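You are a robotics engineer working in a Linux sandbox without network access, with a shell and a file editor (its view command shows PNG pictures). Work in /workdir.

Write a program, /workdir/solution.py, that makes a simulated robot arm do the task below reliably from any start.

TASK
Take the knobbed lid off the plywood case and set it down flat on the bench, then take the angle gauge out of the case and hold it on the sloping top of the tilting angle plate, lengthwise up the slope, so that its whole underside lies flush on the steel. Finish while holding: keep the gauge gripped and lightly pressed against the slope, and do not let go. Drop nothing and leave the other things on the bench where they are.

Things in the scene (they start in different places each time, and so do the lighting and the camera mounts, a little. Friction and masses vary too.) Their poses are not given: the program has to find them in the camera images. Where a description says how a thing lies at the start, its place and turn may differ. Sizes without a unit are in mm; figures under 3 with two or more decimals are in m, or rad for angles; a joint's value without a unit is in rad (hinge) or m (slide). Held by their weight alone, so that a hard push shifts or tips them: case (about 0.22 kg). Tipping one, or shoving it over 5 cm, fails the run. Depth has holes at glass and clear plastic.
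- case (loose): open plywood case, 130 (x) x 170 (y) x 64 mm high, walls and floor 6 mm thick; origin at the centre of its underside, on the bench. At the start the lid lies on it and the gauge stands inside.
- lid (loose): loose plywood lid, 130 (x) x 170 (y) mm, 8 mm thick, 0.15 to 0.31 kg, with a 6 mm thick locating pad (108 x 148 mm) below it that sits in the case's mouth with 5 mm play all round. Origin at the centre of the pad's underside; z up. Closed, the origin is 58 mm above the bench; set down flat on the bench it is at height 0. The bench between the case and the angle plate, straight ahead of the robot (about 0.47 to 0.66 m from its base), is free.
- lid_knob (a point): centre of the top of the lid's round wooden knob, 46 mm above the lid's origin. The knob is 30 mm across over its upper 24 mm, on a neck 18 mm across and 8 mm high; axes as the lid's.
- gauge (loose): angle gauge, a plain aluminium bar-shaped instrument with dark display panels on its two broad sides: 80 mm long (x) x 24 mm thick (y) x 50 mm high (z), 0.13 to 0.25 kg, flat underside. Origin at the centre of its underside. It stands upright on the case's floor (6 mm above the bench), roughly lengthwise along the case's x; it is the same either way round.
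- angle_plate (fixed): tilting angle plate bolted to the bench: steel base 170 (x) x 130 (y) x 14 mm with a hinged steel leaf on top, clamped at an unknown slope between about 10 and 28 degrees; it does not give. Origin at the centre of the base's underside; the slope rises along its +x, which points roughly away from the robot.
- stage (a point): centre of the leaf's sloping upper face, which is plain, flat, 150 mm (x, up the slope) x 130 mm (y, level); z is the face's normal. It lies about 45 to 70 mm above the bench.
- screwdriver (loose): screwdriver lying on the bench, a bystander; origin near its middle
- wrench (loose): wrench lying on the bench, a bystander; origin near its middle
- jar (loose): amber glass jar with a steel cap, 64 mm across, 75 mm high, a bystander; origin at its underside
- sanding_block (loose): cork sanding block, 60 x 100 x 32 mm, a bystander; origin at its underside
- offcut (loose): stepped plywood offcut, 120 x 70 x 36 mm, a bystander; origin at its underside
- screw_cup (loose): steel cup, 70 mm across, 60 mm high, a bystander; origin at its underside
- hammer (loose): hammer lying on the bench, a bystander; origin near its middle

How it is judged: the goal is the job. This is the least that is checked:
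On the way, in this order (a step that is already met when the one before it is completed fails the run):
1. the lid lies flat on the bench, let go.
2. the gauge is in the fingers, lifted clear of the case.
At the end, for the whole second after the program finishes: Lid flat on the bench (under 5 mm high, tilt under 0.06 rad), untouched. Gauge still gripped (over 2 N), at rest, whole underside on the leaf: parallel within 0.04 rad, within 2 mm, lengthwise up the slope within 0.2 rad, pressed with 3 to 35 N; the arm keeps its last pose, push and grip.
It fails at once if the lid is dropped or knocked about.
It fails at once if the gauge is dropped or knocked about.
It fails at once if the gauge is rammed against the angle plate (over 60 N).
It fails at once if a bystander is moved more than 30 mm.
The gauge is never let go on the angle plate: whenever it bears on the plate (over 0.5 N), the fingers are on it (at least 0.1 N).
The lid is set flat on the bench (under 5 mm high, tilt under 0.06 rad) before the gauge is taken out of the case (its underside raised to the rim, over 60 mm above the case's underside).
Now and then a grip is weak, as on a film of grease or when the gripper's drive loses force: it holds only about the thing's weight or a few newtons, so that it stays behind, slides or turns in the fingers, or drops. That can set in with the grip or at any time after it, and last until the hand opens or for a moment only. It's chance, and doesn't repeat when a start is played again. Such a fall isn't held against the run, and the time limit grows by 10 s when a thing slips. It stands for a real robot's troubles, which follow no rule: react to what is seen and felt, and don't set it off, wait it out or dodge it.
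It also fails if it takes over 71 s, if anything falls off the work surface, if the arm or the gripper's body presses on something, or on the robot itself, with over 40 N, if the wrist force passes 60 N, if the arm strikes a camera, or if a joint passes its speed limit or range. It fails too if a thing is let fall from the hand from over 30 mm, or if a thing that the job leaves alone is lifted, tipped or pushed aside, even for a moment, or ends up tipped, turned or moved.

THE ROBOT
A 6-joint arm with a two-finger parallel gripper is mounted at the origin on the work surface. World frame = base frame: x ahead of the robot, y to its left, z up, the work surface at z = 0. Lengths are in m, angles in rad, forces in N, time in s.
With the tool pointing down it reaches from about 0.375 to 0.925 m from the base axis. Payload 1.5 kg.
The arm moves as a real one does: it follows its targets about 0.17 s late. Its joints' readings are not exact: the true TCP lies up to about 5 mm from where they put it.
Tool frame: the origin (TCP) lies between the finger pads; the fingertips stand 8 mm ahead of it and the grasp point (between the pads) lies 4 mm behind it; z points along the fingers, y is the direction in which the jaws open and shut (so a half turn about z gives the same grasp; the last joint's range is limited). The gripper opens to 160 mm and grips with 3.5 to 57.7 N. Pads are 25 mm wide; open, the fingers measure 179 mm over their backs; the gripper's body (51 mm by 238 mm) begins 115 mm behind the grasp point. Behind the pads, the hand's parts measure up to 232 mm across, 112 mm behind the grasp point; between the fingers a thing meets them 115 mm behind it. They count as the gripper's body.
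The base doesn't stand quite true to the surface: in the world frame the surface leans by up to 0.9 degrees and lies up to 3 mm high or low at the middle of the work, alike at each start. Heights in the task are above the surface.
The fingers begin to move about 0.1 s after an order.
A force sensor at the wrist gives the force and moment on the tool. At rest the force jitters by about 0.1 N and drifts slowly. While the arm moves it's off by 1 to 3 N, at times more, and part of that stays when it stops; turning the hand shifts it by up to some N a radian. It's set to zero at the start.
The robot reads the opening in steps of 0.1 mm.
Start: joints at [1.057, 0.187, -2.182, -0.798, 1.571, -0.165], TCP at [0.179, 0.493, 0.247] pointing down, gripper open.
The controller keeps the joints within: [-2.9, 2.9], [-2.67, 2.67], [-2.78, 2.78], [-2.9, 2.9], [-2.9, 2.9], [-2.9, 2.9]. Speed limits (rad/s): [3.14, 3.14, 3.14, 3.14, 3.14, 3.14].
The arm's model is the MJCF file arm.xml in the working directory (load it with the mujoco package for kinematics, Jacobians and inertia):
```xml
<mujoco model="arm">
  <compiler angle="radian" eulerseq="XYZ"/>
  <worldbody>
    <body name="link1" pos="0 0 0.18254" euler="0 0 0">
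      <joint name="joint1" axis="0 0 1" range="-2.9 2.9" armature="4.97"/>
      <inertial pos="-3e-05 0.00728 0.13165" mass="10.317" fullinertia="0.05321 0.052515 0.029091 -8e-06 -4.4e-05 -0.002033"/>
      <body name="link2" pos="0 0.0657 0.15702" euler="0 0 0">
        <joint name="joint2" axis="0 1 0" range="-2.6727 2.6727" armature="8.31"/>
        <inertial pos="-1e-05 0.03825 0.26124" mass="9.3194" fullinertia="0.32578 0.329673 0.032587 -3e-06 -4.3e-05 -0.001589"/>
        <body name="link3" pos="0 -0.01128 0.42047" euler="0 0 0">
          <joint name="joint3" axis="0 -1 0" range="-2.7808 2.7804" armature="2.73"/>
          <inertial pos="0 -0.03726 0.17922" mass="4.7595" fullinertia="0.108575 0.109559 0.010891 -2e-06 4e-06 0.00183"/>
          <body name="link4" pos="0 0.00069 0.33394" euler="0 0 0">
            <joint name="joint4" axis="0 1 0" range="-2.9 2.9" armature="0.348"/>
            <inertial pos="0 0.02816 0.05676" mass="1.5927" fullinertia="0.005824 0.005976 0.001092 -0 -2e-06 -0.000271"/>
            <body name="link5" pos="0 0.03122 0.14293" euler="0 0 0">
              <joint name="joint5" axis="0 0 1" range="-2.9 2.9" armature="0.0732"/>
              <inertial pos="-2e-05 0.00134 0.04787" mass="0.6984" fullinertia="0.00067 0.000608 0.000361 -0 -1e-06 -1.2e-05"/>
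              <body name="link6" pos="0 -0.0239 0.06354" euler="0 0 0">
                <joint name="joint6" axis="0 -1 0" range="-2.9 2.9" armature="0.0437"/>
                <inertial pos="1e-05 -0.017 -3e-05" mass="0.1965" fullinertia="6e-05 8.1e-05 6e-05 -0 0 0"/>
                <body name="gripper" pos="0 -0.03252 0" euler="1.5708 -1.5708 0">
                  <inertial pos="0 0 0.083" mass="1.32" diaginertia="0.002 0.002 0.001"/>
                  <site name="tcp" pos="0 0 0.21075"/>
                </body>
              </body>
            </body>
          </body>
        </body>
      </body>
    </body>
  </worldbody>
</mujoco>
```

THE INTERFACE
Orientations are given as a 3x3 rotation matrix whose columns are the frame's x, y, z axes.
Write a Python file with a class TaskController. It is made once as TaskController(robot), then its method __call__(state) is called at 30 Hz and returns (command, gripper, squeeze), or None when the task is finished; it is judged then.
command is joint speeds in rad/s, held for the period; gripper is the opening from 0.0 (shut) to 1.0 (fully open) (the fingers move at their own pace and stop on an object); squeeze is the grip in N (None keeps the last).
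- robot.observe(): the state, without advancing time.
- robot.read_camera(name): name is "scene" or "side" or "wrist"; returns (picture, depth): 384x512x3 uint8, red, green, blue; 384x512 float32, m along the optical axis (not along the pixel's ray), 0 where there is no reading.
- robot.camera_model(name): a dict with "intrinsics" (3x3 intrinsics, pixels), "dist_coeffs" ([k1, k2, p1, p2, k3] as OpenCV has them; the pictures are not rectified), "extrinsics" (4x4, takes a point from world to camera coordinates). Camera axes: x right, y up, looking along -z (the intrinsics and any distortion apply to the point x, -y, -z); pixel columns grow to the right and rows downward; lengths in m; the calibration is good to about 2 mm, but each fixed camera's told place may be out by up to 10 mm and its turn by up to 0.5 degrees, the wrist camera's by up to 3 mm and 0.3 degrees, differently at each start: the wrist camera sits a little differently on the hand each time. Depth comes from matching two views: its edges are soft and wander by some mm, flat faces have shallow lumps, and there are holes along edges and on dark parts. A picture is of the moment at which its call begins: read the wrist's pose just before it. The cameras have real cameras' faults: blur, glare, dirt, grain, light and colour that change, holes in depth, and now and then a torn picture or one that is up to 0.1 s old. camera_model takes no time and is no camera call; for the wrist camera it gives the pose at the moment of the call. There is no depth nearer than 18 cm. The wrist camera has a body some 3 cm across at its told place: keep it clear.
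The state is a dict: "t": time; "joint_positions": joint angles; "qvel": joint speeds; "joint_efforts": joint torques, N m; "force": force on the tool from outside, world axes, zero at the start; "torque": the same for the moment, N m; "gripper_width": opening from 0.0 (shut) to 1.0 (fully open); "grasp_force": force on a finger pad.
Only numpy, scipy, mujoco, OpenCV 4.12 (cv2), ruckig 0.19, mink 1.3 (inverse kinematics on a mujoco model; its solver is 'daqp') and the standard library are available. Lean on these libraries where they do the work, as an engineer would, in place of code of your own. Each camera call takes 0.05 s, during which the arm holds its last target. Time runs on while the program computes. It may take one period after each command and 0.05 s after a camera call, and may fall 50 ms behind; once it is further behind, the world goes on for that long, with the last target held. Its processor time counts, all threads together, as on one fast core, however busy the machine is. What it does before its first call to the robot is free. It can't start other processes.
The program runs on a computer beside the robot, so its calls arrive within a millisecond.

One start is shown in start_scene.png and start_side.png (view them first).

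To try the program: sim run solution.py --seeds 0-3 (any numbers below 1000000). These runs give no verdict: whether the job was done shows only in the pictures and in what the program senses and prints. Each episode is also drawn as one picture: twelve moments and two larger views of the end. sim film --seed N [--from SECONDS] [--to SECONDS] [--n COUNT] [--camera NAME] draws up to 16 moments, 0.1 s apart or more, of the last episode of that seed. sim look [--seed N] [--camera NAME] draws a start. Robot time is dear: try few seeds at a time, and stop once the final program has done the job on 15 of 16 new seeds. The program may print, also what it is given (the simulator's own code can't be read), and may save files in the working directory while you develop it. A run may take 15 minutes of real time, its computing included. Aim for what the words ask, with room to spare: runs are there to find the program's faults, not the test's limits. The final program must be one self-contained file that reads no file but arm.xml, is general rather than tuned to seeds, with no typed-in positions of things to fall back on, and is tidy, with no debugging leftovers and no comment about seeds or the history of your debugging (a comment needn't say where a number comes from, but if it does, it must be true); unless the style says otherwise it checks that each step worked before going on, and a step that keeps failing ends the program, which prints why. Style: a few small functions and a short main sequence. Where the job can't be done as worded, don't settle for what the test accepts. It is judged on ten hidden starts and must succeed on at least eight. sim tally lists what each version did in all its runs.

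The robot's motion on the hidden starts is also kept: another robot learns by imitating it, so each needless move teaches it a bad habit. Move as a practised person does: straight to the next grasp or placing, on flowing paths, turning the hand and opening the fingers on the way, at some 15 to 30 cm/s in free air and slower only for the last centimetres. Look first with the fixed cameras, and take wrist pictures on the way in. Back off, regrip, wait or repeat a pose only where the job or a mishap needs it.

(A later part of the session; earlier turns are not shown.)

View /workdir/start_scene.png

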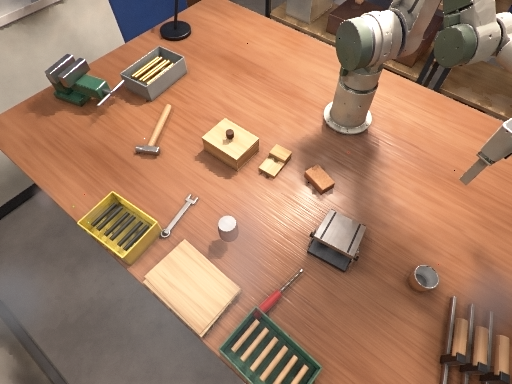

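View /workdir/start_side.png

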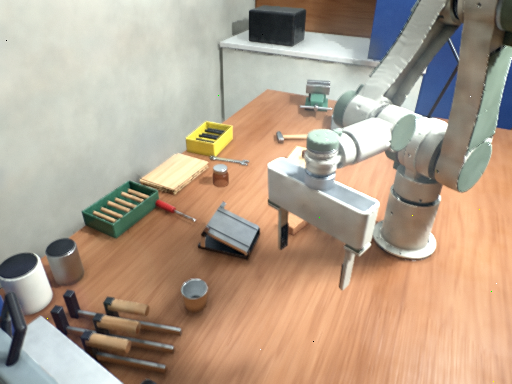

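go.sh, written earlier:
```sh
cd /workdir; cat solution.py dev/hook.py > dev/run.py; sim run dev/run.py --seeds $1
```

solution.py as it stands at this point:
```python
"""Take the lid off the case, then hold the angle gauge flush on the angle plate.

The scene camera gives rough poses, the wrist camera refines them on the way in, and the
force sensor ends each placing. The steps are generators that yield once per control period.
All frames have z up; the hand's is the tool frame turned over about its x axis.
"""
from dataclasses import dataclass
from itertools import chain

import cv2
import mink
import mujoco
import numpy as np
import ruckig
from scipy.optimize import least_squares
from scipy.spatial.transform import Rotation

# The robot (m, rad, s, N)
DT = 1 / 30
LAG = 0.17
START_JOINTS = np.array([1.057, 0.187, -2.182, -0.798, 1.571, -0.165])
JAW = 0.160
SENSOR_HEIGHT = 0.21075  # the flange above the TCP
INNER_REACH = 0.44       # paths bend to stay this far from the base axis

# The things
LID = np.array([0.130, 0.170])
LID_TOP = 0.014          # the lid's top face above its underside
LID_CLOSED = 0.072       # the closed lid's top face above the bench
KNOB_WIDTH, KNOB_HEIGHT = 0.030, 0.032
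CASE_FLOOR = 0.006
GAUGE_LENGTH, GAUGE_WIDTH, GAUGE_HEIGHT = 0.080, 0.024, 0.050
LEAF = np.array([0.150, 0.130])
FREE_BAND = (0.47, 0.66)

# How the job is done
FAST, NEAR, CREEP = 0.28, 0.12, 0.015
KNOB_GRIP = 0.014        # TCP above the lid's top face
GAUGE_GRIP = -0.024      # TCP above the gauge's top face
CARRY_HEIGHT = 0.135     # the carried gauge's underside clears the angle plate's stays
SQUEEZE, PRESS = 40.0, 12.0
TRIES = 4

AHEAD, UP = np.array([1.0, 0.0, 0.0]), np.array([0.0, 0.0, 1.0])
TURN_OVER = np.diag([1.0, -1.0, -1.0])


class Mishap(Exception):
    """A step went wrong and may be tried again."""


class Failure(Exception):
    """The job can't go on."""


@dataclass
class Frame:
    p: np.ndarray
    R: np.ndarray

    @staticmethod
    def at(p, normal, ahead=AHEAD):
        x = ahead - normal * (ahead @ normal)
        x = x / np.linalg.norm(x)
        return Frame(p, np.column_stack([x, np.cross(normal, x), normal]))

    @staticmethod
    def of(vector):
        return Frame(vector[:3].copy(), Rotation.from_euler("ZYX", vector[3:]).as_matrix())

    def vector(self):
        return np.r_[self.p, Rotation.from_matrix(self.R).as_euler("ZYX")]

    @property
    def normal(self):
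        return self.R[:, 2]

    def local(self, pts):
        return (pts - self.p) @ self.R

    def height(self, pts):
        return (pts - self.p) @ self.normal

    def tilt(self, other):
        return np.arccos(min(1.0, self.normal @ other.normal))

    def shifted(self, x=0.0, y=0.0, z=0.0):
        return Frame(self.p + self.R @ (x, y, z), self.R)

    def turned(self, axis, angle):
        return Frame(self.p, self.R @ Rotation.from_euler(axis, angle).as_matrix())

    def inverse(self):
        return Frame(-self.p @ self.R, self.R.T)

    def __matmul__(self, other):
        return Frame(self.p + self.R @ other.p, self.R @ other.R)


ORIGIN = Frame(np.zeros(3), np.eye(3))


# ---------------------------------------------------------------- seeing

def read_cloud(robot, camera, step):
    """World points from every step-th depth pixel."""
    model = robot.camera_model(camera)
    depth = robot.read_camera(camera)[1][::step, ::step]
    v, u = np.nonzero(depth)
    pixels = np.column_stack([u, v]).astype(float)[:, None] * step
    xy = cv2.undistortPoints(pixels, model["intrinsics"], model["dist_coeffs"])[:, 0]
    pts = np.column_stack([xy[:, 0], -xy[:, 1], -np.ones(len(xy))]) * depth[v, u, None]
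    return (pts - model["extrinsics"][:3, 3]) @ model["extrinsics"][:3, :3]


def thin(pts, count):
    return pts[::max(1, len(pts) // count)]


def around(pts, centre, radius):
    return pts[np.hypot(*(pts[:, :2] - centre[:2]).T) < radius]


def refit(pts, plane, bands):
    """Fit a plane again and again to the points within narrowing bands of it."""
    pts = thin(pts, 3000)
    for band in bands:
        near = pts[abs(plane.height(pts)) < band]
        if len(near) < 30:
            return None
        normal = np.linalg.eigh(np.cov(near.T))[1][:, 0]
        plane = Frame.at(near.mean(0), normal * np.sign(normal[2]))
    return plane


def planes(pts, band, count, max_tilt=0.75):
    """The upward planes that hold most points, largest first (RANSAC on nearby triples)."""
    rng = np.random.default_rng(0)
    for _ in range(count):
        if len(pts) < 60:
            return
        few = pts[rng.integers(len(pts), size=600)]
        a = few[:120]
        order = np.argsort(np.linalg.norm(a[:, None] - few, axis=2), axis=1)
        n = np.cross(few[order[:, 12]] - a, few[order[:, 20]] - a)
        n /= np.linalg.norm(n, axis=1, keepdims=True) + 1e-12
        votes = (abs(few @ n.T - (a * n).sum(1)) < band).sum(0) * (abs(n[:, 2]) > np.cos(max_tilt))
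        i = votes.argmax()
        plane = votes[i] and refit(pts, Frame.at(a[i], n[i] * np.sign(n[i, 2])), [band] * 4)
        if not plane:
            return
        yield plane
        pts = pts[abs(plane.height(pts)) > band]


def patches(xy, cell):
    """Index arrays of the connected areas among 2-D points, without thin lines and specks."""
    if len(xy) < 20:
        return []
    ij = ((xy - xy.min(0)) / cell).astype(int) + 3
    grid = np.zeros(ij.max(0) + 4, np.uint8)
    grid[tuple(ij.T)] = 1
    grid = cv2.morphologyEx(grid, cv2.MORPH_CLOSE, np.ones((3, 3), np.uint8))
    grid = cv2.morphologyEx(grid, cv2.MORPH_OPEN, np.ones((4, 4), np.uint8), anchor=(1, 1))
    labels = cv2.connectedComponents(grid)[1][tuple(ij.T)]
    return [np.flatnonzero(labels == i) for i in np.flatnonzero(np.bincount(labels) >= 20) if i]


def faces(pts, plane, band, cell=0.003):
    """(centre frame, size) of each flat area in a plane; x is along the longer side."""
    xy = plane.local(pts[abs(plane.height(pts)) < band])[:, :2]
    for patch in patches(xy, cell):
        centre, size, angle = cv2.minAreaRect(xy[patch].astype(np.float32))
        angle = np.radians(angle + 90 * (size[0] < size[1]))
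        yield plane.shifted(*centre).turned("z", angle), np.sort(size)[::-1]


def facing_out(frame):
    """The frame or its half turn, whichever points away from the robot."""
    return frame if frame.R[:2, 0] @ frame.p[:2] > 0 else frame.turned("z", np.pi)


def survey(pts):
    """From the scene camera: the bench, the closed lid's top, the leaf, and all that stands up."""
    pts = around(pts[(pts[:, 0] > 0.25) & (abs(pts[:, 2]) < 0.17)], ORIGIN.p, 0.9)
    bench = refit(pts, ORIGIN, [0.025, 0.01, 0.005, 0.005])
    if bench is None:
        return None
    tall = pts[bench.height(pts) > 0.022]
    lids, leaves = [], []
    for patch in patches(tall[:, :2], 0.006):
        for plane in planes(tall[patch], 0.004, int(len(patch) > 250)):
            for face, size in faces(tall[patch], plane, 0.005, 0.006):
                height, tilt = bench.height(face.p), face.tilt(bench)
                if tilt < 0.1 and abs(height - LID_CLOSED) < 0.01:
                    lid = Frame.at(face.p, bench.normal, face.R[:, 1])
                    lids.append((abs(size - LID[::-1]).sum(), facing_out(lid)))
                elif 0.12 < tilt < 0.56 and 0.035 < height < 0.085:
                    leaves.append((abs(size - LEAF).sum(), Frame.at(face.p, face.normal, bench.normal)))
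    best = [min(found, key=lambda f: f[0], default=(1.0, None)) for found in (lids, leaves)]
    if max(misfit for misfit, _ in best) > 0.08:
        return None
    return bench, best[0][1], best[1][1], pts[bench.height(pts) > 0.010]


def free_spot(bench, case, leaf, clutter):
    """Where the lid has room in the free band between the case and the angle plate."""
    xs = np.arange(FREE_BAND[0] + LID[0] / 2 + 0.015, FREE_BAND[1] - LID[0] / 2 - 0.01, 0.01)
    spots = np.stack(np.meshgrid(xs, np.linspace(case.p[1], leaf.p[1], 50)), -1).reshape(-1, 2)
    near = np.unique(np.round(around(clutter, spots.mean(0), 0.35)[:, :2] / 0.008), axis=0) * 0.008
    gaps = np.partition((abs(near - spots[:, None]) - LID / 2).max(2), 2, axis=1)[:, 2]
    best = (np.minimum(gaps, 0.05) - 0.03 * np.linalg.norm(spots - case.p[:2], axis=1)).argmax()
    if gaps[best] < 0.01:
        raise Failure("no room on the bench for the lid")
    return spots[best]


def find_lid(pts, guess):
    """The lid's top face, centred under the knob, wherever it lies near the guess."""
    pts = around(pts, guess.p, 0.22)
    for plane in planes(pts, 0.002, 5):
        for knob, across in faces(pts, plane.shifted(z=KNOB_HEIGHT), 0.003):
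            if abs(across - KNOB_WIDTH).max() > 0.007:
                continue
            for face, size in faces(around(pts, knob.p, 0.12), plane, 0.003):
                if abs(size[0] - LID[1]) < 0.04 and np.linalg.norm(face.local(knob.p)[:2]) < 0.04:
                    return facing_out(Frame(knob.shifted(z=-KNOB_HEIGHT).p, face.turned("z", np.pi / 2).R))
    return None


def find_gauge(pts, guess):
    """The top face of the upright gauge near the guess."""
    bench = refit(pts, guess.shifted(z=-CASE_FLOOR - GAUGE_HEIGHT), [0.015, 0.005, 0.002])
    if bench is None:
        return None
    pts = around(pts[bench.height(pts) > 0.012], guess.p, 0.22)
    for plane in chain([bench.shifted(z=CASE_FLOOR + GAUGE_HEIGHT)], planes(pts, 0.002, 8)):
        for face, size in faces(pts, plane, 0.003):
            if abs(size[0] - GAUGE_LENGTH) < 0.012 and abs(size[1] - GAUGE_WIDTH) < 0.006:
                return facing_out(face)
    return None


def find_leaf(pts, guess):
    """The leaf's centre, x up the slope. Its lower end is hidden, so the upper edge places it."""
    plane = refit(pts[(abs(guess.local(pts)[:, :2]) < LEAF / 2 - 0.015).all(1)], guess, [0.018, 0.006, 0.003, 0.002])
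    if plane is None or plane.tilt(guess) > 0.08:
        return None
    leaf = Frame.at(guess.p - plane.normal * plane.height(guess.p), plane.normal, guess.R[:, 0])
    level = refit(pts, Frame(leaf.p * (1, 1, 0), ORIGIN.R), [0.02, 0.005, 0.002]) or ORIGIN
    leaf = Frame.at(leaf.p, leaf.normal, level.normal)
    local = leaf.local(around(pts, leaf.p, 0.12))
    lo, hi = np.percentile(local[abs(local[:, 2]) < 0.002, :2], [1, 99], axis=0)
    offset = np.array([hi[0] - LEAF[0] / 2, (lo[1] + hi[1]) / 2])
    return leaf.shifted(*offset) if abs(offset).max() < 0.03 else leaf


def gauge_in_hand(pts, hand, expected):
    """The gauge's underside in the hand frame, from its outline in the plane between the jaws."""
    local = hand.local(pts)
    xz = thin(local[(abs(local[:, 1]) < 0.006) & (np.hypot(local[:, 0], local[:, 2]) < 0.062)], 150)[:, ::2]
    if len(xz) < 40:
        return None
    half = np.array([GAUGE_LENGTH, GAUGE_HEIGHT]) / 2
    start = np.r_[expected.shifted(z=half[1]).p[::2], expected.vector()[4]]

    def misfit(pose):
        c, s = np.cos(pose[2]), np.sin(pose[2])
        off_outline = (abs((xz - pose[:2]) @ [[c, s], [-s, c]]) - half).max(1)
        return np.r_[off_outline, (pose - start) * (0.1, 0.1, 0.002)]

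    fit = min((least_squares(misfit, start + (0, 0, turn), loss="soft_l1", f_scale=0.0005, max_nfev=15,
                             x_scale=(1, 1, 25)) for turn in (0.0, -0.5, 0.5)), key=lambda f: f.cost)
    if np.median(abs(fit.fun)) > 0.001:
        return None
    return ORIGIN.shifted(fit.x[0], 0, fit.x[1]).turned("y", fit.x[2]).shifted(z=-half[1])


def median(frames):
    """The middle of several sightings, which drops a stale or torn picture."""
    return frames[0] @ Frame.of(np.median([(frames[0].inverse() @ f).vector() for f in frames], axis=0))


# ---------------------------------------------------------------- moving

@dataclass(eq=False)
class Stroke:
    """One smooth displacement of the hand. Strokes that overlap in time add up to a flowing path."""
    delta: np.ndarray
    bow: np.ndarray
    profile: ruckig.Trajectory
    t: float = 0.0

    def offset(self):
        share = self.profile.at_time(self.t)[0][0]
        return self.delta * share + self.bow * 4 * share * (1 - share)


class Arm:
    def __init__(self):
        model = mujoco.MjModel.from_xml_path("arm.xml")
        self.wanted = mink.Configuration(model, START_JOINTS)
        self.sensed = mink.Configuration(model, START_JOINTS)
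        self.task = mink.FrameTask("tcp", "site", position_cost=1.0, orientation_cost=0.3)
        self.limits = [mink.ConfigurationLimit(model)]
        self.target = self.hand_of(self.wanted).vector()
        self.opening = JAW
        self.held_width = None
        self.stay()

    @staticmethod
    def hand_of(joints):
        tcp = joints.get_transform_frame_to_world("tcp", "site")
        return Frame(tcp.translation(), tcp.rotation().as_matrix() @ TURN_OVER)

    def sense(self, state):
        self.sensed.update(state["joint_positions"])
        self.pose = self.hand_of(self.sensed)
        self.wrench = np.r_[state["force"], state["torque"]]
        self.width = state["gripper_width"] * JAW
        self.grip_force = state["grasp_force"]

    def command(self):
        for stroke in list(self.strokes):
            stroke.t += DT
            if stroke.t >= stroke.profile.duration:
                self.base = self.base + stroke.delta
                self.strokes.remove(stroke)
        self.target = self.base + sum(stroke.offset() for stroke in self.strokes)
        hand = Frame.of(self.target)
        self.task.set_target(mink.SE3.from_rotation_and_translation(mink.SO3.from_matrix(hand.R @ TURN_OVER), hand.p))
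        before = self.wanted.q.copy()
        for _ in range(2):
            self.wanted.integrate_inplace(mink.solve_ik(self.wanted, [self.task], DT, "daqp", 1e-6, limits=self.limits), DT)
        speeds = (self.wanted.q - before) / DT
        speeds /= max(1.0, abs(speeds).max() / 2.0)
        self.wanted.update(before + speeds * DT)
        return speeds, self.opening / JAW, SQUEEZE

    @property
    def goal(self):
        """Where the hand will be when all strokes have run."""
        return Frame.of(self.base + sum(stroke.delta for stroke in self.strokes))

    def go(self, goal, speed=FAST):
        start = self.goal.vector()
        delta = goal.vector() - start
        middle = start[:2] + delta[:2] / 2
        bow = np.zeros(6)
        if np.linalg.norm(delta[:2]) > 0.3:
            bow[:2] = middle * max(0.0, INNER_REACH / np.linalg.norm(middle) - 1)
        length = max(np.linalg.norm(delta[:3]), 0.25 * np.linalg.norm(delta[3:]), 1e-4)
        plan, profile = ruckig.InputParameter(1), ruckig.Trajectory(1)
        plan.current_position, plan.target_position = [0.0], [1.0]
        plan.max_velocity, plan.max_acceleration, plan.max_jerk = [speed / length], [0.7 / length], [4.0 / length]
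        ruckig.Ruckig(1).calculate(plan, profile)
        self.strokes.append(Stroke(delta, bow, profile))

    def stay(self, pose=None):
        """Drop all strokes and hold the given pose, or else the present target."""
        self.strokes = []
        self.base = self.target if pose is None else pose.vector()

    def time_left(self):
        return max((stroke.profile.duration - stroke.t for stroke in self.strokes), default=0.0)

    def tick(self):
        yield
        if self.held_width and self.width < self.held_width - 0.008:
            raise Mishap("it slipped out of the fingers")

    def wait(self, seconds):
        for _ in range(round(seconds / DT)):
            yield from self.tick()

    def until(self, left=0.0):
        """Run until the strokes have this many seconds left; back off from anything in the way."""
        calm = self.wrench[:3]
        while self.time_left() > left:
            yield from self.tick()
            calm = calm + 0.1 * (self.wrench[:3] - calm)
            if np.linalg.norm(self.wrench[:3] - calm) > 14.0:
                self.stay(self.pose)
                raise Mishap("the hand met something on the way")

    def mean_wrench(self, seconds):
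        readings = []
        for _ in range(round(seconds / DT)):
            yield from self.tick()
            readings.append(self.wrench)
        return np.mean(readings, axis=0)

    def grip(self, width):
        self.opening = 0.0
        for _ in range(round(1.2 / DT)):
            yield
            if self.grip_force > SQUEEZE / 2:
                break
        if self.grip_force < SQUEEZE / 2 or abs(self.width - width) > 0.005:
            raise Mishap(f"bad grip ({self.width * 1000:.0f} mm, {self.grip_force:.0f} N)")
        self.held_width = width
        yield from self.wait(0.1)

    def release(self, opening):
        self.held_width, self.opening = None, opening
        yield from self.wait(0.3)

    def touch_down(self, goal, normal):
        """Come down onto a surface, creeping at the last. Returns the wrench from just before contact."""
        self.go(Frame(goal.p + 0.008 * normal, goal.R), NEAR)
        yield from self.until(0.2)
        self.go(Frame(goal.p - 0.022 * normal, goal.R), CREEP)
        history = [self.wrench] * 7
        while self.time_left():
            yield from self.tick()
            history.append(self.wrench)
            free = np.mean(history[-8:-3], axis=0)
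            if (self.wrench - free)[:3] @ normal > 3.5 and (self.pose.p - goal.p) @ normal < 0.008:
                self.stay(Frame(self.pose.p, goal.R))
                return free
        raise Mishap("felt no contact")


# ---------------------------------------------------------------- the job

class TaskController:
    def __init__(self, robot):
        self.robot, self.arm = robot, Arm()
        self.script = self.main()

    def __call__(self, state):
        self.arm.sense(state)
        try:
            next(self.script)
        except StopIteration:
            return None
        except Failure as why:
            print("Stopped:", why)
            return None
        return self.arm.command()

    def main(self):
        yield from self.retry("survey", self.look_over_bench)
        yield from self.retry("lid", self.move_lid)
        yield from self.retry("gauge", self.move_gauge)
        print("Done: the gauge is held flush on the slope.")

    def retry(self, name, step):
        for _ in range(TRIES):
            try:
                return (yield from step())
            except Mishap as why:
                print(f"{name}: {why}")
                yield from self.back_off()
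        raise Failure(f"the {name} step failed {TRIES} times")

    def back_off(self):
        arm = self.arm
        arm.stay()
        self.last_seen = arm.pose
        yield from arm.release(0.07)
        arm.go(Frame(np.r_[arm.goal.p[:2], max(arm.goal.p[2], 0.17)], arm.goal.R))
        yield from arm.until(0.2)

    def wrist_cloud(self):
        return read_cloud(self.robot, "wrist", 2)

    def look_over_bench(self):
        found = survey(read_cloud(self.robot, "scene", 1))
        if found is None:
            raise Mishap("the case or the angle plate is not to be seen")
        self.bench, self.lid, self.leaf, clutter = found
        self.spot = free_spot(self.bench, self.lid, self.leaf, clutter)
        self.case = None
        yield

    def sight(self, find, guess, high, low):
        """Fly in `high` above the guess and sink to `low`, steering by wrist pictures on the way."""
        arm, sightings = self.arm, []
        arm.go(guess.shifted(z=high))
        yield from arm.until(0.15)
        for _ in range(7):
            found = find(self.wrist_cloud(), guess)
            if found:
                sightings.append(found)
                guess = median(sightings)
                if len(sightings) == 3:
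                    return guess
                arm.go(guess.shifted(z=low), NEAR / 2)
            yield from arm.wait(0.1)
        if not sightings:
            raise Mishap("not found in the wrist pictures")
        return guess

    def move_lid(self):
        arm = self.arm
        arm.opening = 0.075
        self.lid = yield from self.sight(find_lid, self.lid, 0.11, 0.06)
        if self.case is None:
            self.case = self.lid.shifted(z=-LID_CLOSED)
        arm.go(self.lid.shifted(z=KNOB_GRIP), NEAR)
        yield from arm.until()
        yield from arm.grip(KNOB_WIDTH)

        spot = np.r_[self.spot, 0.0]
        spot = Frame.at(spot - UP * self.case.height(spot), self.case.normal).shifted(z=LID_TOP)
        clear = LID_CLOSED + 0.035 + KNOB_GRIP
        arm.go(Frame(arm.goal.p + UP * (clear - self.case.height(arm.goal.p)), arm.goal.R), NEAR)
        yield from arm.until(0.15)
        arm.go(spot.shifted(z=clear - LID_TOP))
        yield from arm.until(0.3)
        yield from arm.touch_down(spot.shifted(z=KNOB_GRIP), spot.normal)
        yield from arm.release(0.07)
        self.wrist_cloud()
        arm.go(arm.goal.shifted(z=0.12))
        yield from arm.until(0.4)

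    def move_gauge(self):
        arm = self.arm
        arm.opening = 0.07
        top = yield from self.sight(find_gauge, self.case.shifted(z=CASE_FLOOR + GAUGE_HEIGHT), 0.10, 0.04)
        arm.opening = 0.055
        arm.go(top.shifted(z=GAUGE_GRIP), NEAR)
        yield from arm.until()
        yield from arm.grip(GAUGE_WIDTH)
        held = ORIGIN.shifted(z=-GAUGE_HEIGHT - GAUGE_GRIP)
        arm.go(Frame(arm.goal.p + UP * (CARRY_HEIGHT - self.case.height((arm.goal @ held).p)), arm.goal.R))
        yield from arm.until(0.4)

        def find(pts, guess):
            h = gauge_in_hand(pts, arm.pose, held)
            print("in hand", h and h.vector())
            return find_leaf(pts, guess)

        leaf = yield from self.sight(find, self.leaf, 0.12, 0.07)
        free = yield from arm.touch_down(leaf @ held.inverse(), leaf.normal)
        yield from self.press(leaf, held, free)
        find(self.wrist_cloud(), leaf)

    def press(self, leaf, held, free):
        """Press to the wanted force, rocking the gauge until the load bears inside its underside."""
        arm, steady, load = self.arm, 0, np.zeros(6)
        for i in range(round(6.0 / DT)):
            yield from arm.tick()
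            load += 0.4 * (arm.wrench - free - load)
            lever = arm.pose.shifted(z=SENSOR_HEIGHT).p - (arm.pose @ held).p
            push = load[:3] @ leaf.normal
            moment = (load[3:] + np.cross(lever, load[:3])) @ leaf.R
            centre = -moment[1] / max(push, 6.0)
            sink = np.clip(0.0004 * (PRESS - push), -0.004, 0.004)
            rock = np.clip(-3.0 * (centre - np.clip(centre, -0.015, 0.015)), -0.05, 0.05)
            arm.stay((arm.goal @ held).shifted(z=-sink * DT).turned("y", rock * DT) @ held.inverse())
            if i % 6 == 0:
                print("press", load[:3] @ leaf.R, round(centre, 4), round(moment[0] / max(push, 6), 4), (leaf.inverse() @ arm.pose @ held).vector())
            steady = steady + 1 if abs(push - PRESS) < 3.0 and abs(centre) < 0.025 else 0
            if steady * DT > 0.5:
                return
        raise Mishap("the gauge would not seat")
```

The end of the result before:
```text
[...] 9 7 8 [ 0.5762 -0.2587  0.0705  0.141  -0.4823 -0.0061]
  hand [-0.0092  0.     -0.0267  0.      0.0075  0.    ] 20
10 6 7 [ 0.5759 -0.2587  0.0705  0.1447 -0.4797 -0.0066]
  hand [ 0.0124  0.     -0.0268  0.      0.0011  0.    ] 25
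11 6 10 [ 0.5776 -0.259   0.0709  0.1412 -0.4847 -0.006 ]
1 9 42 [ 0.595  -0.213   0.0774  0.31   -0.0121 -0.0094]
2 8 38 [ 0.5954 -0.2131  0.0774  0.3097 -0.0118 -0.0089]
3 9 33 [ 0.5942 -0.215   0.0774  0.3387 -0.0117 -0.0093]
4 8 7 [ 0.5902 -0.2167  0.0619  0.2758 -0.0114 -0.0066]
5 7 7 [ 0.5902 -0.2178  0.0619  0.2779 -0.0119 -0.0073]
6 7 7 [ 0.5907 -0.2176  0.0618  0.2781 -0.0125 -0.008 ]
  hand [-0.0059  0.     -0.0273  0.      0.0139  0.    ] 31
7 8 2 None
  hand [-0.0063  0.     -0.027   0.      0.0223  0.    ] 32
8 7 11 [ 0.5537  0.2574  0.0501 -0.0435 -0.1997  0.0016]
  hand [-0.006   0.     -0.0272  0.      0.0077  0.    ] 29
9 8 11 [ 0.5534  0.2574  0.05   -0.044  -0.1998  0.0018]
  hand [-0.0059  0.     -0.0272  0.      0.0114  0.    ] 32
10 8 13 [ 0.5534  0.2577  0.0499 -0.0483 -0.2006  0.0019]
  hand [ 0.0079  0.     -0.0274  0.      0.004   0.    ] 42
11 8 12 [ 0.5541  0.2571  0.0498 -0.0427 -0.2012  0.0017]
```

```bash
cd /workdir; python - <<'E'
s=open('solution.py').read()
i=s.index('    def retry(self')
s=s[:i]+'''    def retry(self, name, step):
        for _ in range(TRIES):
            try:
                return (yield from step())
            except Mishap as why:
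                print(f"{name}: {why}")
            yield from self.arm.back_off()
        raise Failure(f"the {name} step failed {TRIES} times")

    def look_over_bench(self):
        yield
        found = survey(read_cloud(self.robot, "scene", 1))
        if found is None:
            raise Mishap("the case or the angle plate is not to be seen")
        self.bench, self.lid, self.leaf, clutter = found
        self.spot = free_spot(self.bench, self.lid, self.leaf, clutter)

    def move_lid(self):
        arm = self.arm
        if not arm.holding:
            lid = yield from self.sight(find_lid, self.drop_site() or self.lid, 0.11, 0.06, 0.07)
            if self.gauge is None:  # the wrist camera places the bench better than the scene camera
                self.bench = lid.shifted(z=-LID_CLOSED)
                self.gauge = self.bench.shifted(z=CASE_FLOOR + GAUGE_HEIGHT)
            if lid.tilt(self.bench) < 0.03 and self.bench.height(lid.p) < LID_TOP + 0.004:
                return  # it slipped and landed flat on the bench
            yield from arm.grip(lid.shifted(z=KNOB_GRIP), KNOB_WIDTH)
        yield from self.set_lid_down()

    def set_lid_down(self):
        arm = self.arm
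        spot = self.above(Frame(self.spot, ORIGIN.R), LID_TOP)
        clear = LID_CLOSED + 0.035 + KNOB_GRIP
        arm.go(self.above(arm.goal, clear), NEAR)
        yield from arm.until(0.15)
        arm.go(self.above(spot, clear))
        yield from arm.until(0.35)
        held = ORIGIN.shifted(z=-KNOB_GRIP)
        held = if_moved(lid_in_hand(self.wrist_cloud(), arm.pose, held), held)
        yield from arm.touch_down(spot, held)
        yield from arm.release(0.07)
        if not lies_flat(self.wrist_cloud(), spot):
            raise Mishap("it does not lie flat")
        arm.let_go_at = None
        arm.go(arm.goal.shifted(z=0.12))
        yield from arm.until(0.4)

    def move_gauge(self):
        arm = self.arm
        if arm.holding:
            yield from self.put_gauge_back()
        self.gauge = yield from self.sight(find_gauge, self.drop_site() or self.gauge, 0.10, 0.04, 0.05)
        yield from arm.grip(self.gauge.shifted(z=GAUGE_GRIP), GAUGE_WIDTH)
        self.held = GAUGE_AS_GRIPPED
        arm.go(self.above(arm.goal, CARRY_HEIGHT - self.held.p[2]))
        yield from arm.until(0.4)
        self.check_gauge(self.wrist_cloud())
        self.leaf = yield from self.sight(self.find_leaf_past_gauge, self.leaf, 0.12, 0.07)
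        free = yield from arm.touch_down(self.leaf, self.held)
        yield from arm.press(self.leaf, self.held, free)
        self.check_flush()

    def put_gauge_back(self):
        """Stand the gauge where it came from, so that it can be gripped afresh."""
        arm, place = self.arm, self.gauge.shifted(z=-GAUGE_HEIGHT)
        arm.go(self.above(place, CARRY_HEIGHT) @ self.held.inverse())
        yield from arm.until(0.2)
        self.held = if_moved(gauge_in_hand(self.wrist_cloud(), arm.pose, self.held), self.held)
        yield from arm.touch_down(place, self.held)
        yield from arm.release(0.05)
        yield from arm.back_off()

    def check_gauge(self, pts):
        """Follow small slips of the gauge in the fingers; after large ones it needs a new grip."""
        self.held = if_moved(gauge_in_hand(pts, self.arm.pose, self.held), self.held)
        if np.linalg.norm(self.held.p - GAUGE_AS_GRIPPED.p) > 0.016 or self.held.tilt(ORIGIN) > 0.3:
            raise Mishap("it has shifted far in the fingers")
        if self.arm.grip_force < SQUEEZE / 4:
            raise Mishap("the grip has gone weak")

    def find_leaf_past_gauge(self, pts, guess):
        self.check_gauge(pts)
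        return find_leaf(pts, guess)

    def check_flush(self):
        pts = self.wrist_cloud()
        self.check_gauge(pts[self.leaf.height(pts) > 0.005])
        gauge = self.arm.pose @ self.held
        print("flush", (self.leaf.inverse() @ gauge).vector())
        if gauge.tilt(self.leaf) > 0.04 or abs(self.leaf.height(gauge.p)) > 0.004:
            raise Mishap("it is not flush on the slope")

    def sight(self, find, guess, high, low, opening=None):
        """Fly in `high` above the guess and sink to `low`, steering by wrist pictures on the way."""
        arm, sightings, unused = self.arm, [], np.zeros((0, 3))
        if opening:
            arm.opening = LOOK_OPENING
        arm.go(guess.shifted(z=high))
        yield from arm.until(0.15)
        for _ in range(7):
            pts = self.wrist_cloud()
            found = find(np.vstack([unused, pts]), guess)  # a second picture fills holes in the first
            unused = pts[:0] if found else pts
            if found:
                sightings.append(found)
                guess = median(sightings)
                if len(sightings) == 3:
                    break
                arm.opening = opening or arm.opening
                arm.go(guess.shifted(z=low), NEAR / 2)
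            yield from arm.wait(0.1)
        if not sightings:
            raise Mishap("not found in the wrist pictures")
        return guess

    def wrist_cloud(self):
        return read_cloud(self.robot, "wrist", 2)

    def above(self, frame, height):
        """A level frame with this one's place and heading, at a height over the bench."""
        return Frame.at(frame.p + UP * (height - self.bench.height(frame.p)), self.bench.normal, frame.R[:, 0])

    def drop_site(self):
        """Where to look for a thing that has left the hand, if one has."""
        return self.arm.let_go_at and self.above(self.arm.let_go_at, LID_CLOSED)
'''
a=s.index('    def grip(self, width)'); b=s.index('# ---------------------------------------------------------------- the job')
s=s[:a]+'''    def grip(self, pose, width):
        self.go(pose, NEAR)
        yield from self.until()
        self.opening = 0.0
        for _ in range(round(1.2 / DT)):
            yield
            if self.grip_force > SQUEEZE / 2:
                break
        if self.grip_force < SQUEEZE / 2 or abs(self.width - width) > 0.005:
            raise Mishap(f"bad grip ({self.width * 1000:.0f} mm, {self.grip_force:.0f} N)")
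        self.holding, self.let_go_at = width, None
        yield from self.wait(0.1)

    def release(self, opening):
        self.holding, self.opening, self.let_go_at = None, opening, self.pose
        yield from self.wait(0.3)

    def back_off(self):
        """Rise clear of everything, with empty fingers opened a little."""
        self.stay()
        if not self.holding and not self.opening:
            self.opening = self.width + 0.02
            yield from self.wait(0.3)
        self.go(Frame(np.r_[self.goal.p[:2], max(self.goal.p[2], SAFE_HEIGHT)], self.goal.R))
        while self.time_left() > 0.2:
            yield

    def touch_down(self, place, held):
        """Lower the held frame onto the place, creeping at the last. Returns the wrench before contact."""
        self.go(place.shifted(z=0.010) @ held.inverse(), NEAR)
        yield from self.until(0.2)
        self.go(place.shifted(z=-0.011) @ held.inverse(), CREEP)
        history = [self.wrench] * 7
        while self.time_left():
            yield from self.tick()
            history.append(self.wrench)
            free = np.mean(history[-8:-3], axis=0)
            enough = 2.5 if place.height((self.pose @ held).p) < 0.006 else 7.0
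            if (self.wrench - free)[:3] @ place.normal > enough:
                self.stay(Frame(self.pose.p, self.goal.R))
                return free
        raise Mishap("felt no contact")

    def press(self, surface, held, free):
        """Press to the wanted force, rocking the held thing until the load bears near its middle."""
        steady, load = 0.0, np.zeros(6)
        for i in range(round(6.0 / DT)):
            yield from self.tick()
            foot = (self.pose @ held).p
            if surface.height(foot) < -0.008:
                raise Mishap("it slides in the fingers")
            load += 0.4 * (self.wrench - free - load)
            push = load[:3] @ surface.normal
            moment = load[3:] + np.cross(self.pose.shifted(z=SENSOR_HEIGHT).p - foot, load[:3])
            centre = -moment @ surface.R[:, 1] / max(push, PRESS / 2)
            sink = np.clip(0.00025 * (PRESS - push), -0.004, 0.004)
            rock = np.clip(-2.0 * (centre - np.clip(centre, -0.015, 0.015)), -0.05, 0.05)
            self.stay((self.goal @ held).shifted(z=-sink * DT).turned("y", rock * DT) @ held.inverse())
            if i % 6 == 0: print("press", load[:3] @ surface.R, round(centre, 4), round(moment @ surface.R[:, 0] / max(push, 6), 4), (surface.inverse() @ self.pose @ held).vector())
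            steady = steady + DT if abs(push - PRESS) < 3.0 and abs(centre) < 0.025 else 0.0
            if steady > 0.5:
                return
        raise Mishap("it would not seat")


'''+s[b:]
a=s.index('    def mean_wrench'); b=s.index('    def grip(')
s=s[:a]+s[b:]
s=s.replace('''        self.held_width = None
        self.stay()''','''        self.holding = None    # the width of the thing in the fingers
        self.let_go_at = None  # the hand's pose when a thing last left it
        self.stay()''')
s=s.replace('''        if self.held_width and self.width < self.held_width - 0.008:
''','''        if self.holding and self.width < self.holding - 0.008:
            self.holding, self.let_go_at = None, self.pose
''')
s=s.replace('''        self.script = self.main()
''','''        self.bench = self.lid = self.gauge = self.leaf = self.spot = None
        self.held = None  # the gauge's underside in the hand frame
        self.script = self.main()
''')
s=s.replace("    return spots[best]\n","    return np.r_[spots[best], 0.0]\n").replace("np.minimum(gaps, 0.05)","np.minimum(gaps, 0.04)")
s=s.replace("SQUEEZE, PRESS =","SAFE_HEIGHT = 0.17\nLOOK_OPENING = 0.10      # keeps the fingers out of the wrist camera's way\nSQUEEZE, PRESS =")
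s=s.replace("ORIGIN = Frame(np.zeros(3), np.eye(3))\n","ORIGIN = Frame(np.zeros(3), np.eye(3))\nGAUGE_AS_GRIPPED = ORIGIN.shifted(z=-GAUGE_HEIGHT - GAUGE_GRIP)\n")
s=s.replace('''def median(frames)''','''def lid_in_hand(pts, hand, expected):
    """The lid's top face in the hand frame."""
    local = hand.local(pts)
    local = local[(local[:, 0] > 0.02) & (np.linalg.norm(local, axis=1) < 0.07)]
    top = refit(local, expected, [0.03, 0.005, 0.002])
    return top and Frame(-top.normal * top.height(ORIGIN.p), top.R)


def lies_flat(pts, spot):
    """Whether the lid's top face at the spot is level with the bench around it, at the right height."""
    bench = refit(pts, spot.shifted(z=-LID_TOP), [0.008, 0.004, 0.002])
    top = refit(around(pts, spot.p, 0.06), spot, [0.015, 0.004, 0.002])
    return bool(bench and top) and top.tilt(bench) < 0.04 and bench.height(top.p) < LID_TOP + 0.004


def if_moved(seen, known):
    """What was seen, if it differs from what was known by more than the camera's scatter."""
    print("  in hand", seen and seen.vector())
    moved = seen and (seen.tilt(known) > 0.03 or abs(known.height(seen.p)) > 0.003)
    return seen if moved else known


def median(frames)''')
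s=s.replace('''    bench = refit(pts, guess.shifted(z=-CASE_FLOOR - GAUGE_HEIGHT), [0.015, 0.005, 0.002])
''','''    bench = refit(pts, ORIGIN, [0.02, 0.005, 0.002])
''').replace("refit(pts, Frame(leaf.p * (1, 1, 0), ORIGIN.R), [0.02","refit(pts, ORIGIN, [0.02")
open('solution.py','w').write(s)
E
time sh dev/go.sh 2-5
```

```text
seed 2: ran (19.31 s, 0.41 s of it while the program computed)
  peaks (forces smoothed over 0.04 s; joint_speed as a share of its limit): {'wrist_N': 12.03, 'joint_speed': 0.22}
  printed:
    /workdir/dev/log_005.pkl
      in hand [-0.     -0.     -0.0159 -0.      0.0028 -0.0022]
      in hand [-0.0012  0.     -0.029   0.      0.0107  0.    ]
      in hand [-0.0011  0.     -0.0291  0.      0.0071  0.    ]
      in hand [-0.0012  0.     -0.029   0.      0.0131  0.    ]
      in hand [-0.0012  0.     -0.029   0.      0.0137  0.    ]
    press [-0.6254  0.3938  3.9582] -0.0273 0.0066 [ 0.0006 -0.0008 -0.001   0.0003 -0.0018 -0.0023]
    press [-0.867   0.2111  7.5431] -0.0295 0.0144 [ 0.0009 -0.0011 -0.0009  0.0002 -0.0001 -0.0023]
    press [ 0.1927 -0.5447  3.7029] -0.0084 0.0085 [ 0.0008 -0.001  -0.0011  0.0004  0.0067 -0.0014]
    press [-0.7741 -0.4084  6.5634] 0.0064 0.0131 [ 0.0008 -0.001  -0.0011  0.0004  0.0077 -0.0015]
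    press [-1.9848  0.1384  9.2389] 0.0074 0.0104 [ 0.0008 -0.0011 -0.0011  0.0003  0.0077 -0.0017]
    press [-1.8075  0.1767  9.0338] 0.0017 0.0119 [ 0.0011 -0.0011 -0.0011  0.0004  0.0074 -0.0018]
    press [-2.0543  0.3203 10.35  ] 0.0013 0.0119 [ 0.0011 -0.0011 -0.0011  0.0004  0.0072 -0.0018]
      in hand [-0.0011  0.     -0.029   0.      0.0086  0.    ]
    flush [ 0.0011 -0.0011 -0.0011  0.0004  0.0072 -0.0019]
    Done: the gauge is held flush on the slope.
seed 3: ran (23.5 s, 0.4 s of it while the program computed)
  peaks (forces smoothed over 0.04 s; joint_speed as a share of its limit): {'wrist_N': 11.6, 'joint_speed': 0.22}
  printed:
    /workdir/dev/log_004.pkl
      in hand [-0.     -0.     -0.0151 -0.      0.0014 -0.001 ]
      in hand [-0.0001  0.     -0.0271  0.      0.0025  0.    ]
      in hand [-0.0003  0.     -0.0271  0.      0.0123  0.    ]
      in hand [ 0.0002  0.     -0.0271  0.      0.0031  0.    ]
      in hand [-0.0003  0.     -0.0271  0.      0.0097  0.    ]
    press [-0.6316 -0.3153  1.8159] 0.0208 -0.0005 [ 0.001   0.0005  0.001  -0.0006 -0.0025  0.0013]
    press [-0.4144  0.387   4.6343] 0.0239 -0.0142 [ 0.0015  0.001   0.001  -0.0004 -0.0031  0.0024]
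    press [-0.494   0.7755  3.7815] 0.0186 -0.0071 [ 0.0018  0.0004  0.001  -0.0009 -0.0049  0.001 ]
    press [-0.879  -0.1392  8.029 ] -0.0176 -0.0142 [ 0.0019  0.0004  0.0009 -0.0011 -0.0085  0.0015]
    press [-1.319  -1.3135 11.5532] -0.0269 -0.0174 [ 0.0019  0.0005  0.0009 -0.0009 -0.0093  0.0015]
    press [-0.6382 -1.6376 13.3346] -0.0208 -0.0125 [ 0.0019  0.0005  0.0009 -0.0007 -0.0085  0.0011]
    press [-0.1044 -1.5738 12.5186] -0.0092 -0.0106 [ 0.0018  0.0005  0.0009 -0.0003 -0.0062  0.0006]
    press [-0.09   -1.4264 11.9956] -0.0016 -0.0092 [ 0.0018  0.0005  0.0009 -0.0003 -0.0056  0.0005]
      in hand [-0.0004  0.     -0.027   0.      0.0041  0.    ]
    flush [ 0.0018  0.0005  0.001  -0.0003 -0.0056  0.0006]
    Done: the gauge is held flush on the slope.
seed 4: ran (19.99 s, 0.29 s of it while the program computed)
  peaks (forces smoothed over 0.04 s; joint_speed as a share of its limit): {'wrist_N': 11.32, 'joint_speed': 0.23}
  printed:
    /workdir/dev/log_003.pkl
      in hand [-0.     -0.     -0.0145 -0.      0.0011 -0.0016]
      in hand [ 0.      0.     -0.0269  0.     -0.0002  0.    ]
      in hand [ 0.      0.     -0.0269  0.      0.0002  0.    ]
      in hand [-0.0003  0.     -0.027   0.      0.0051  0.    ]
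      in hand [-0.0002  0.     -0.0269  0.      0.0049  0.    ]
    press [-0.3543  0.3392  2.7399] -0.0056 -0.0037 [ 0.001  -0.0005  0.0015  0.0006 -0.0027 -0.0013]
    press [ 0.3507 -0.0609  4.8794] -0.0194 0.0028 [ 0.0016 -0.0008  0.0015  0.0007 -0.0031 -0.0015]
    press [0.3896 0.242  5.1101] 0.015 -0.0083 [ 0.0014 -0.0007  0.0015  0.0004 -0.0011 -0.0007]
    press [-0.4127  0.7791  7.8929] 0.0133 -0.0026 [ 0.0014 -0.0007  0.0015  0.0005 -0.0008 -0.0009]
    press [-0.864   0.8795  8.5408] 0.0097 -0.0012 [ 0.0014 -0.0008  0.0015  0.0006 -0.0009 -0.0011]
    press [-0.972   0.7638  8.3471] 0.0091 -0.0002 [ 0.0015 -0.0008  0.0015  0.0006 -0.0009 -0.0013]
    press [-1.2977  0.7506 10.1586] 0.0052 0.0053 [ 0.0017 -0.0009  0.0015  0.0006 -0.0013 -0.0016]
    press [-1.4271  0.7046 11.5097] 0.0015 0.0081 [ 0.0018 -0.001   0.0015  0.0006 -0.0015 -0.0017]
    press [-1.6148  0.8336 12.1031] 0.0015 0.0064 [ 0.0018 -0.001   0.0015  0.0006 -0.0016 -0.0017]
      in hand [ 0.0003  0.     -0.0268  0.     -0.0082  0.    ]
    flush [ 0.0018 -0.001   0.0015  0.0006 -0.0016 -0.0017]
    Done: the gauge is held flush on the slope.
seed 5: ran (38.66 s, 0.62 s of it while the program computed)
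  peaks (forces smoothed over 0.04 s; joint_speed as a share of its limit): {'wrist_N': 5.3, 'joint_speed': 0.27}
  printed:
    /workdir/dev/log_002.pkl
      in hand [-0.0001 -0.     -0.0142 -0.      0.0036 -0.0018]
      in hand [-0.0008  0.     -0.0271  0.      0.0168  0.    ]
      in hand [-0.0011  0.     -0.0271  0.      0.0237  0.    ]
      in hand [-0.0004  0.     -0.0271  0.      0.0039  0.    ]
      in hand [-0.0013  0.     -0.0272  0.      0.0306  0.    ]
    press [-0.3298 -0.5683  2.0607] 0.0074 0.0066 [ 0.0009  0.0005  0.0004 -0.0006 -0.0022  0.0013]
    press [ 0.0705 -0.1234  2.5738] 0.0135 0.0117 [ 0.0008  0.0006 -0.0001 -0.0003 -0.0008  0.0008]
    press [-0.048  -0.0396  2.2441] 0.01 0.0121 [ 0.0008  0.0005 -0.0001 -0.0001 -0.0003  0.0005]
    press [-0.8544 -0.1813  3.5163] 0.0155 0.0084 [ 0.0008  0.0006 -0.0001  0.0001 -0.      0.0008]
    press [-0.3891 -0.3757  5.2276] 0.0117 0.0082 [ 0.0014  0.0006 -0.0005 -0.0002 -0.0011  0.0006]
    press [ 0.3886 -0.0219  5.5282] 0.0119 0.0134 [ 0.0015  0.0006 -0.001  -0.0007 -0.0015  0.0006]
    press [0.7445 0.3491 5.6978] 0.0052 0.0136 [ 0.0012  0.0005 -0.0015 -0.0004 -0.0011  0.0002]
    press [0.6905 0.4672 5.4908] 0.0105 0.0121 [ 0.001   0.0004 -0.0019 -0.0002 -0.0007 -0.    ]
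    press [0.926  0.364  5.4422] 0.0001 0.0151 [ 0.001   0.0004 -0.0023 -0.0001 -0.0006 -0.0001]
    press [0.8578 0.2064 5.5578] 0.0041 0.0223 [ 0.0009  0.0003 -0.0026 -0.0001 -0.0005 -0.0001]
    press [0.8071 0.2962 5.5824] 0.0038 0.0167 [ 0.0009  0.0003 -0.003  -0.0001 -0.0005 -0.0001]
    press [0.7089 0.2414 5.5272] 0.0062 0.02 [ 0.0009  0.0003 -0.0033 -0.     -0.0004 -0.0001]
    press [0.7872 0.2801 5.443 ] 0.0034 0.017 [ 0.0009  0.0003 -0.0036 -0.0001 -0.0004 -0.0001]
    press [0.7503 0.1439 5.4978] 0.0039 0.0224 [ 0.0009  0.0003 -0.004  -0.0001 -0.0004 -0.0001]
    press [0.7111 0.1536 5.706 ] 0.0042 0.0206 [ 0.0009  0.0003 -0.0043 -0.     -0.0004 -0.0001]
    press [0.89   0.1401 5.5885] -0.0018 0.0202 [ 0.0009  0.0004 -0.0046 -0.0001 -0.0005 -0.    ]
    press [0.8325 0.1929 5.4556] 0.0009 0.0195 [ 0.0009  0.0003 -0.0049 -0.0001 -0.0004 -0.0001]
    press [0.746  0.198  5.5507] 0.0056 0.0185 [ 0.001   0.0003 -0.0052 -0.0001 -0.0005 -0.0001]
    press [0.7673 0.3012 5.5752] 0.0027 0.0138 [ 0.0009  0.0003 -0.0056 -0.0001 -0.0005 -0.0001]
    press [0.9012 0.2892 5.4474] 0.0 0.0148 [ 0.0009  0.0003 -0.0059 -0.0001 -0.0004 -0.0001]
    press [0.8012 0.301  5.4703] 0.0022 0.014 [ 0.0009  0.0003 -0.0062 -0.0001 -0.0005 -0.0001]
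    press [0.6911 0.3757 5.4539] 0.0059 0.0098 [ 0.0009  0.0003 -0.0065 -0.0001 -0.0005 -0.0001]
    press [0.5969 0.2114 5.5725] 0.0108 0.0161 [ 0.0009  0.0003 -0.0069 -0.     -0.0004 -0.0002]
    press [0.5638 0.2445 5.5791] 0.0109 0.0145 [ 0.0009  0.0003 -0.0072 -0.0001 -0.0004 -0.0001]
    press [0.5708 0.238  5.5406] 0.0102 0.014 [ 0.0009  0.0003 -0.0075 -0.     -0.0004 -0.0001]
    press [0.5955 0.1099 5.6242] 0.009 0.017 [ 0.0009  0.0003 -0.0078 -0.0001 -0.0005 -0.0001]
    gauge: it slides in the fingers
      in hand [-0.0028  0.     -0.037   0.      0.035   0.    ]
    gauge: felt no contact
      in hand [-0.0031  0.     -0.0371  0.      0.0411  0.    ]
    gauge: felt no contact
      in hand [-0.0043  0.     -0.0338  0.      0.0763  0.    ]
    gauge: felt no contact
    Stopped: the gauge step failed 4 times
seed 2 drawn, picture: /workdir/pics/film_12_2.png
seed 3 drawn, picture: /workdir/pics/film_12_3.png
seed 4 drawn, picture: /workdir/pics/film_12_4.png
seed 5 drawn, picture: /workdir/pics/film_12_5.png
4 run

real	1m37.994s
user	0m0.056s
sys	0m0.036s
```

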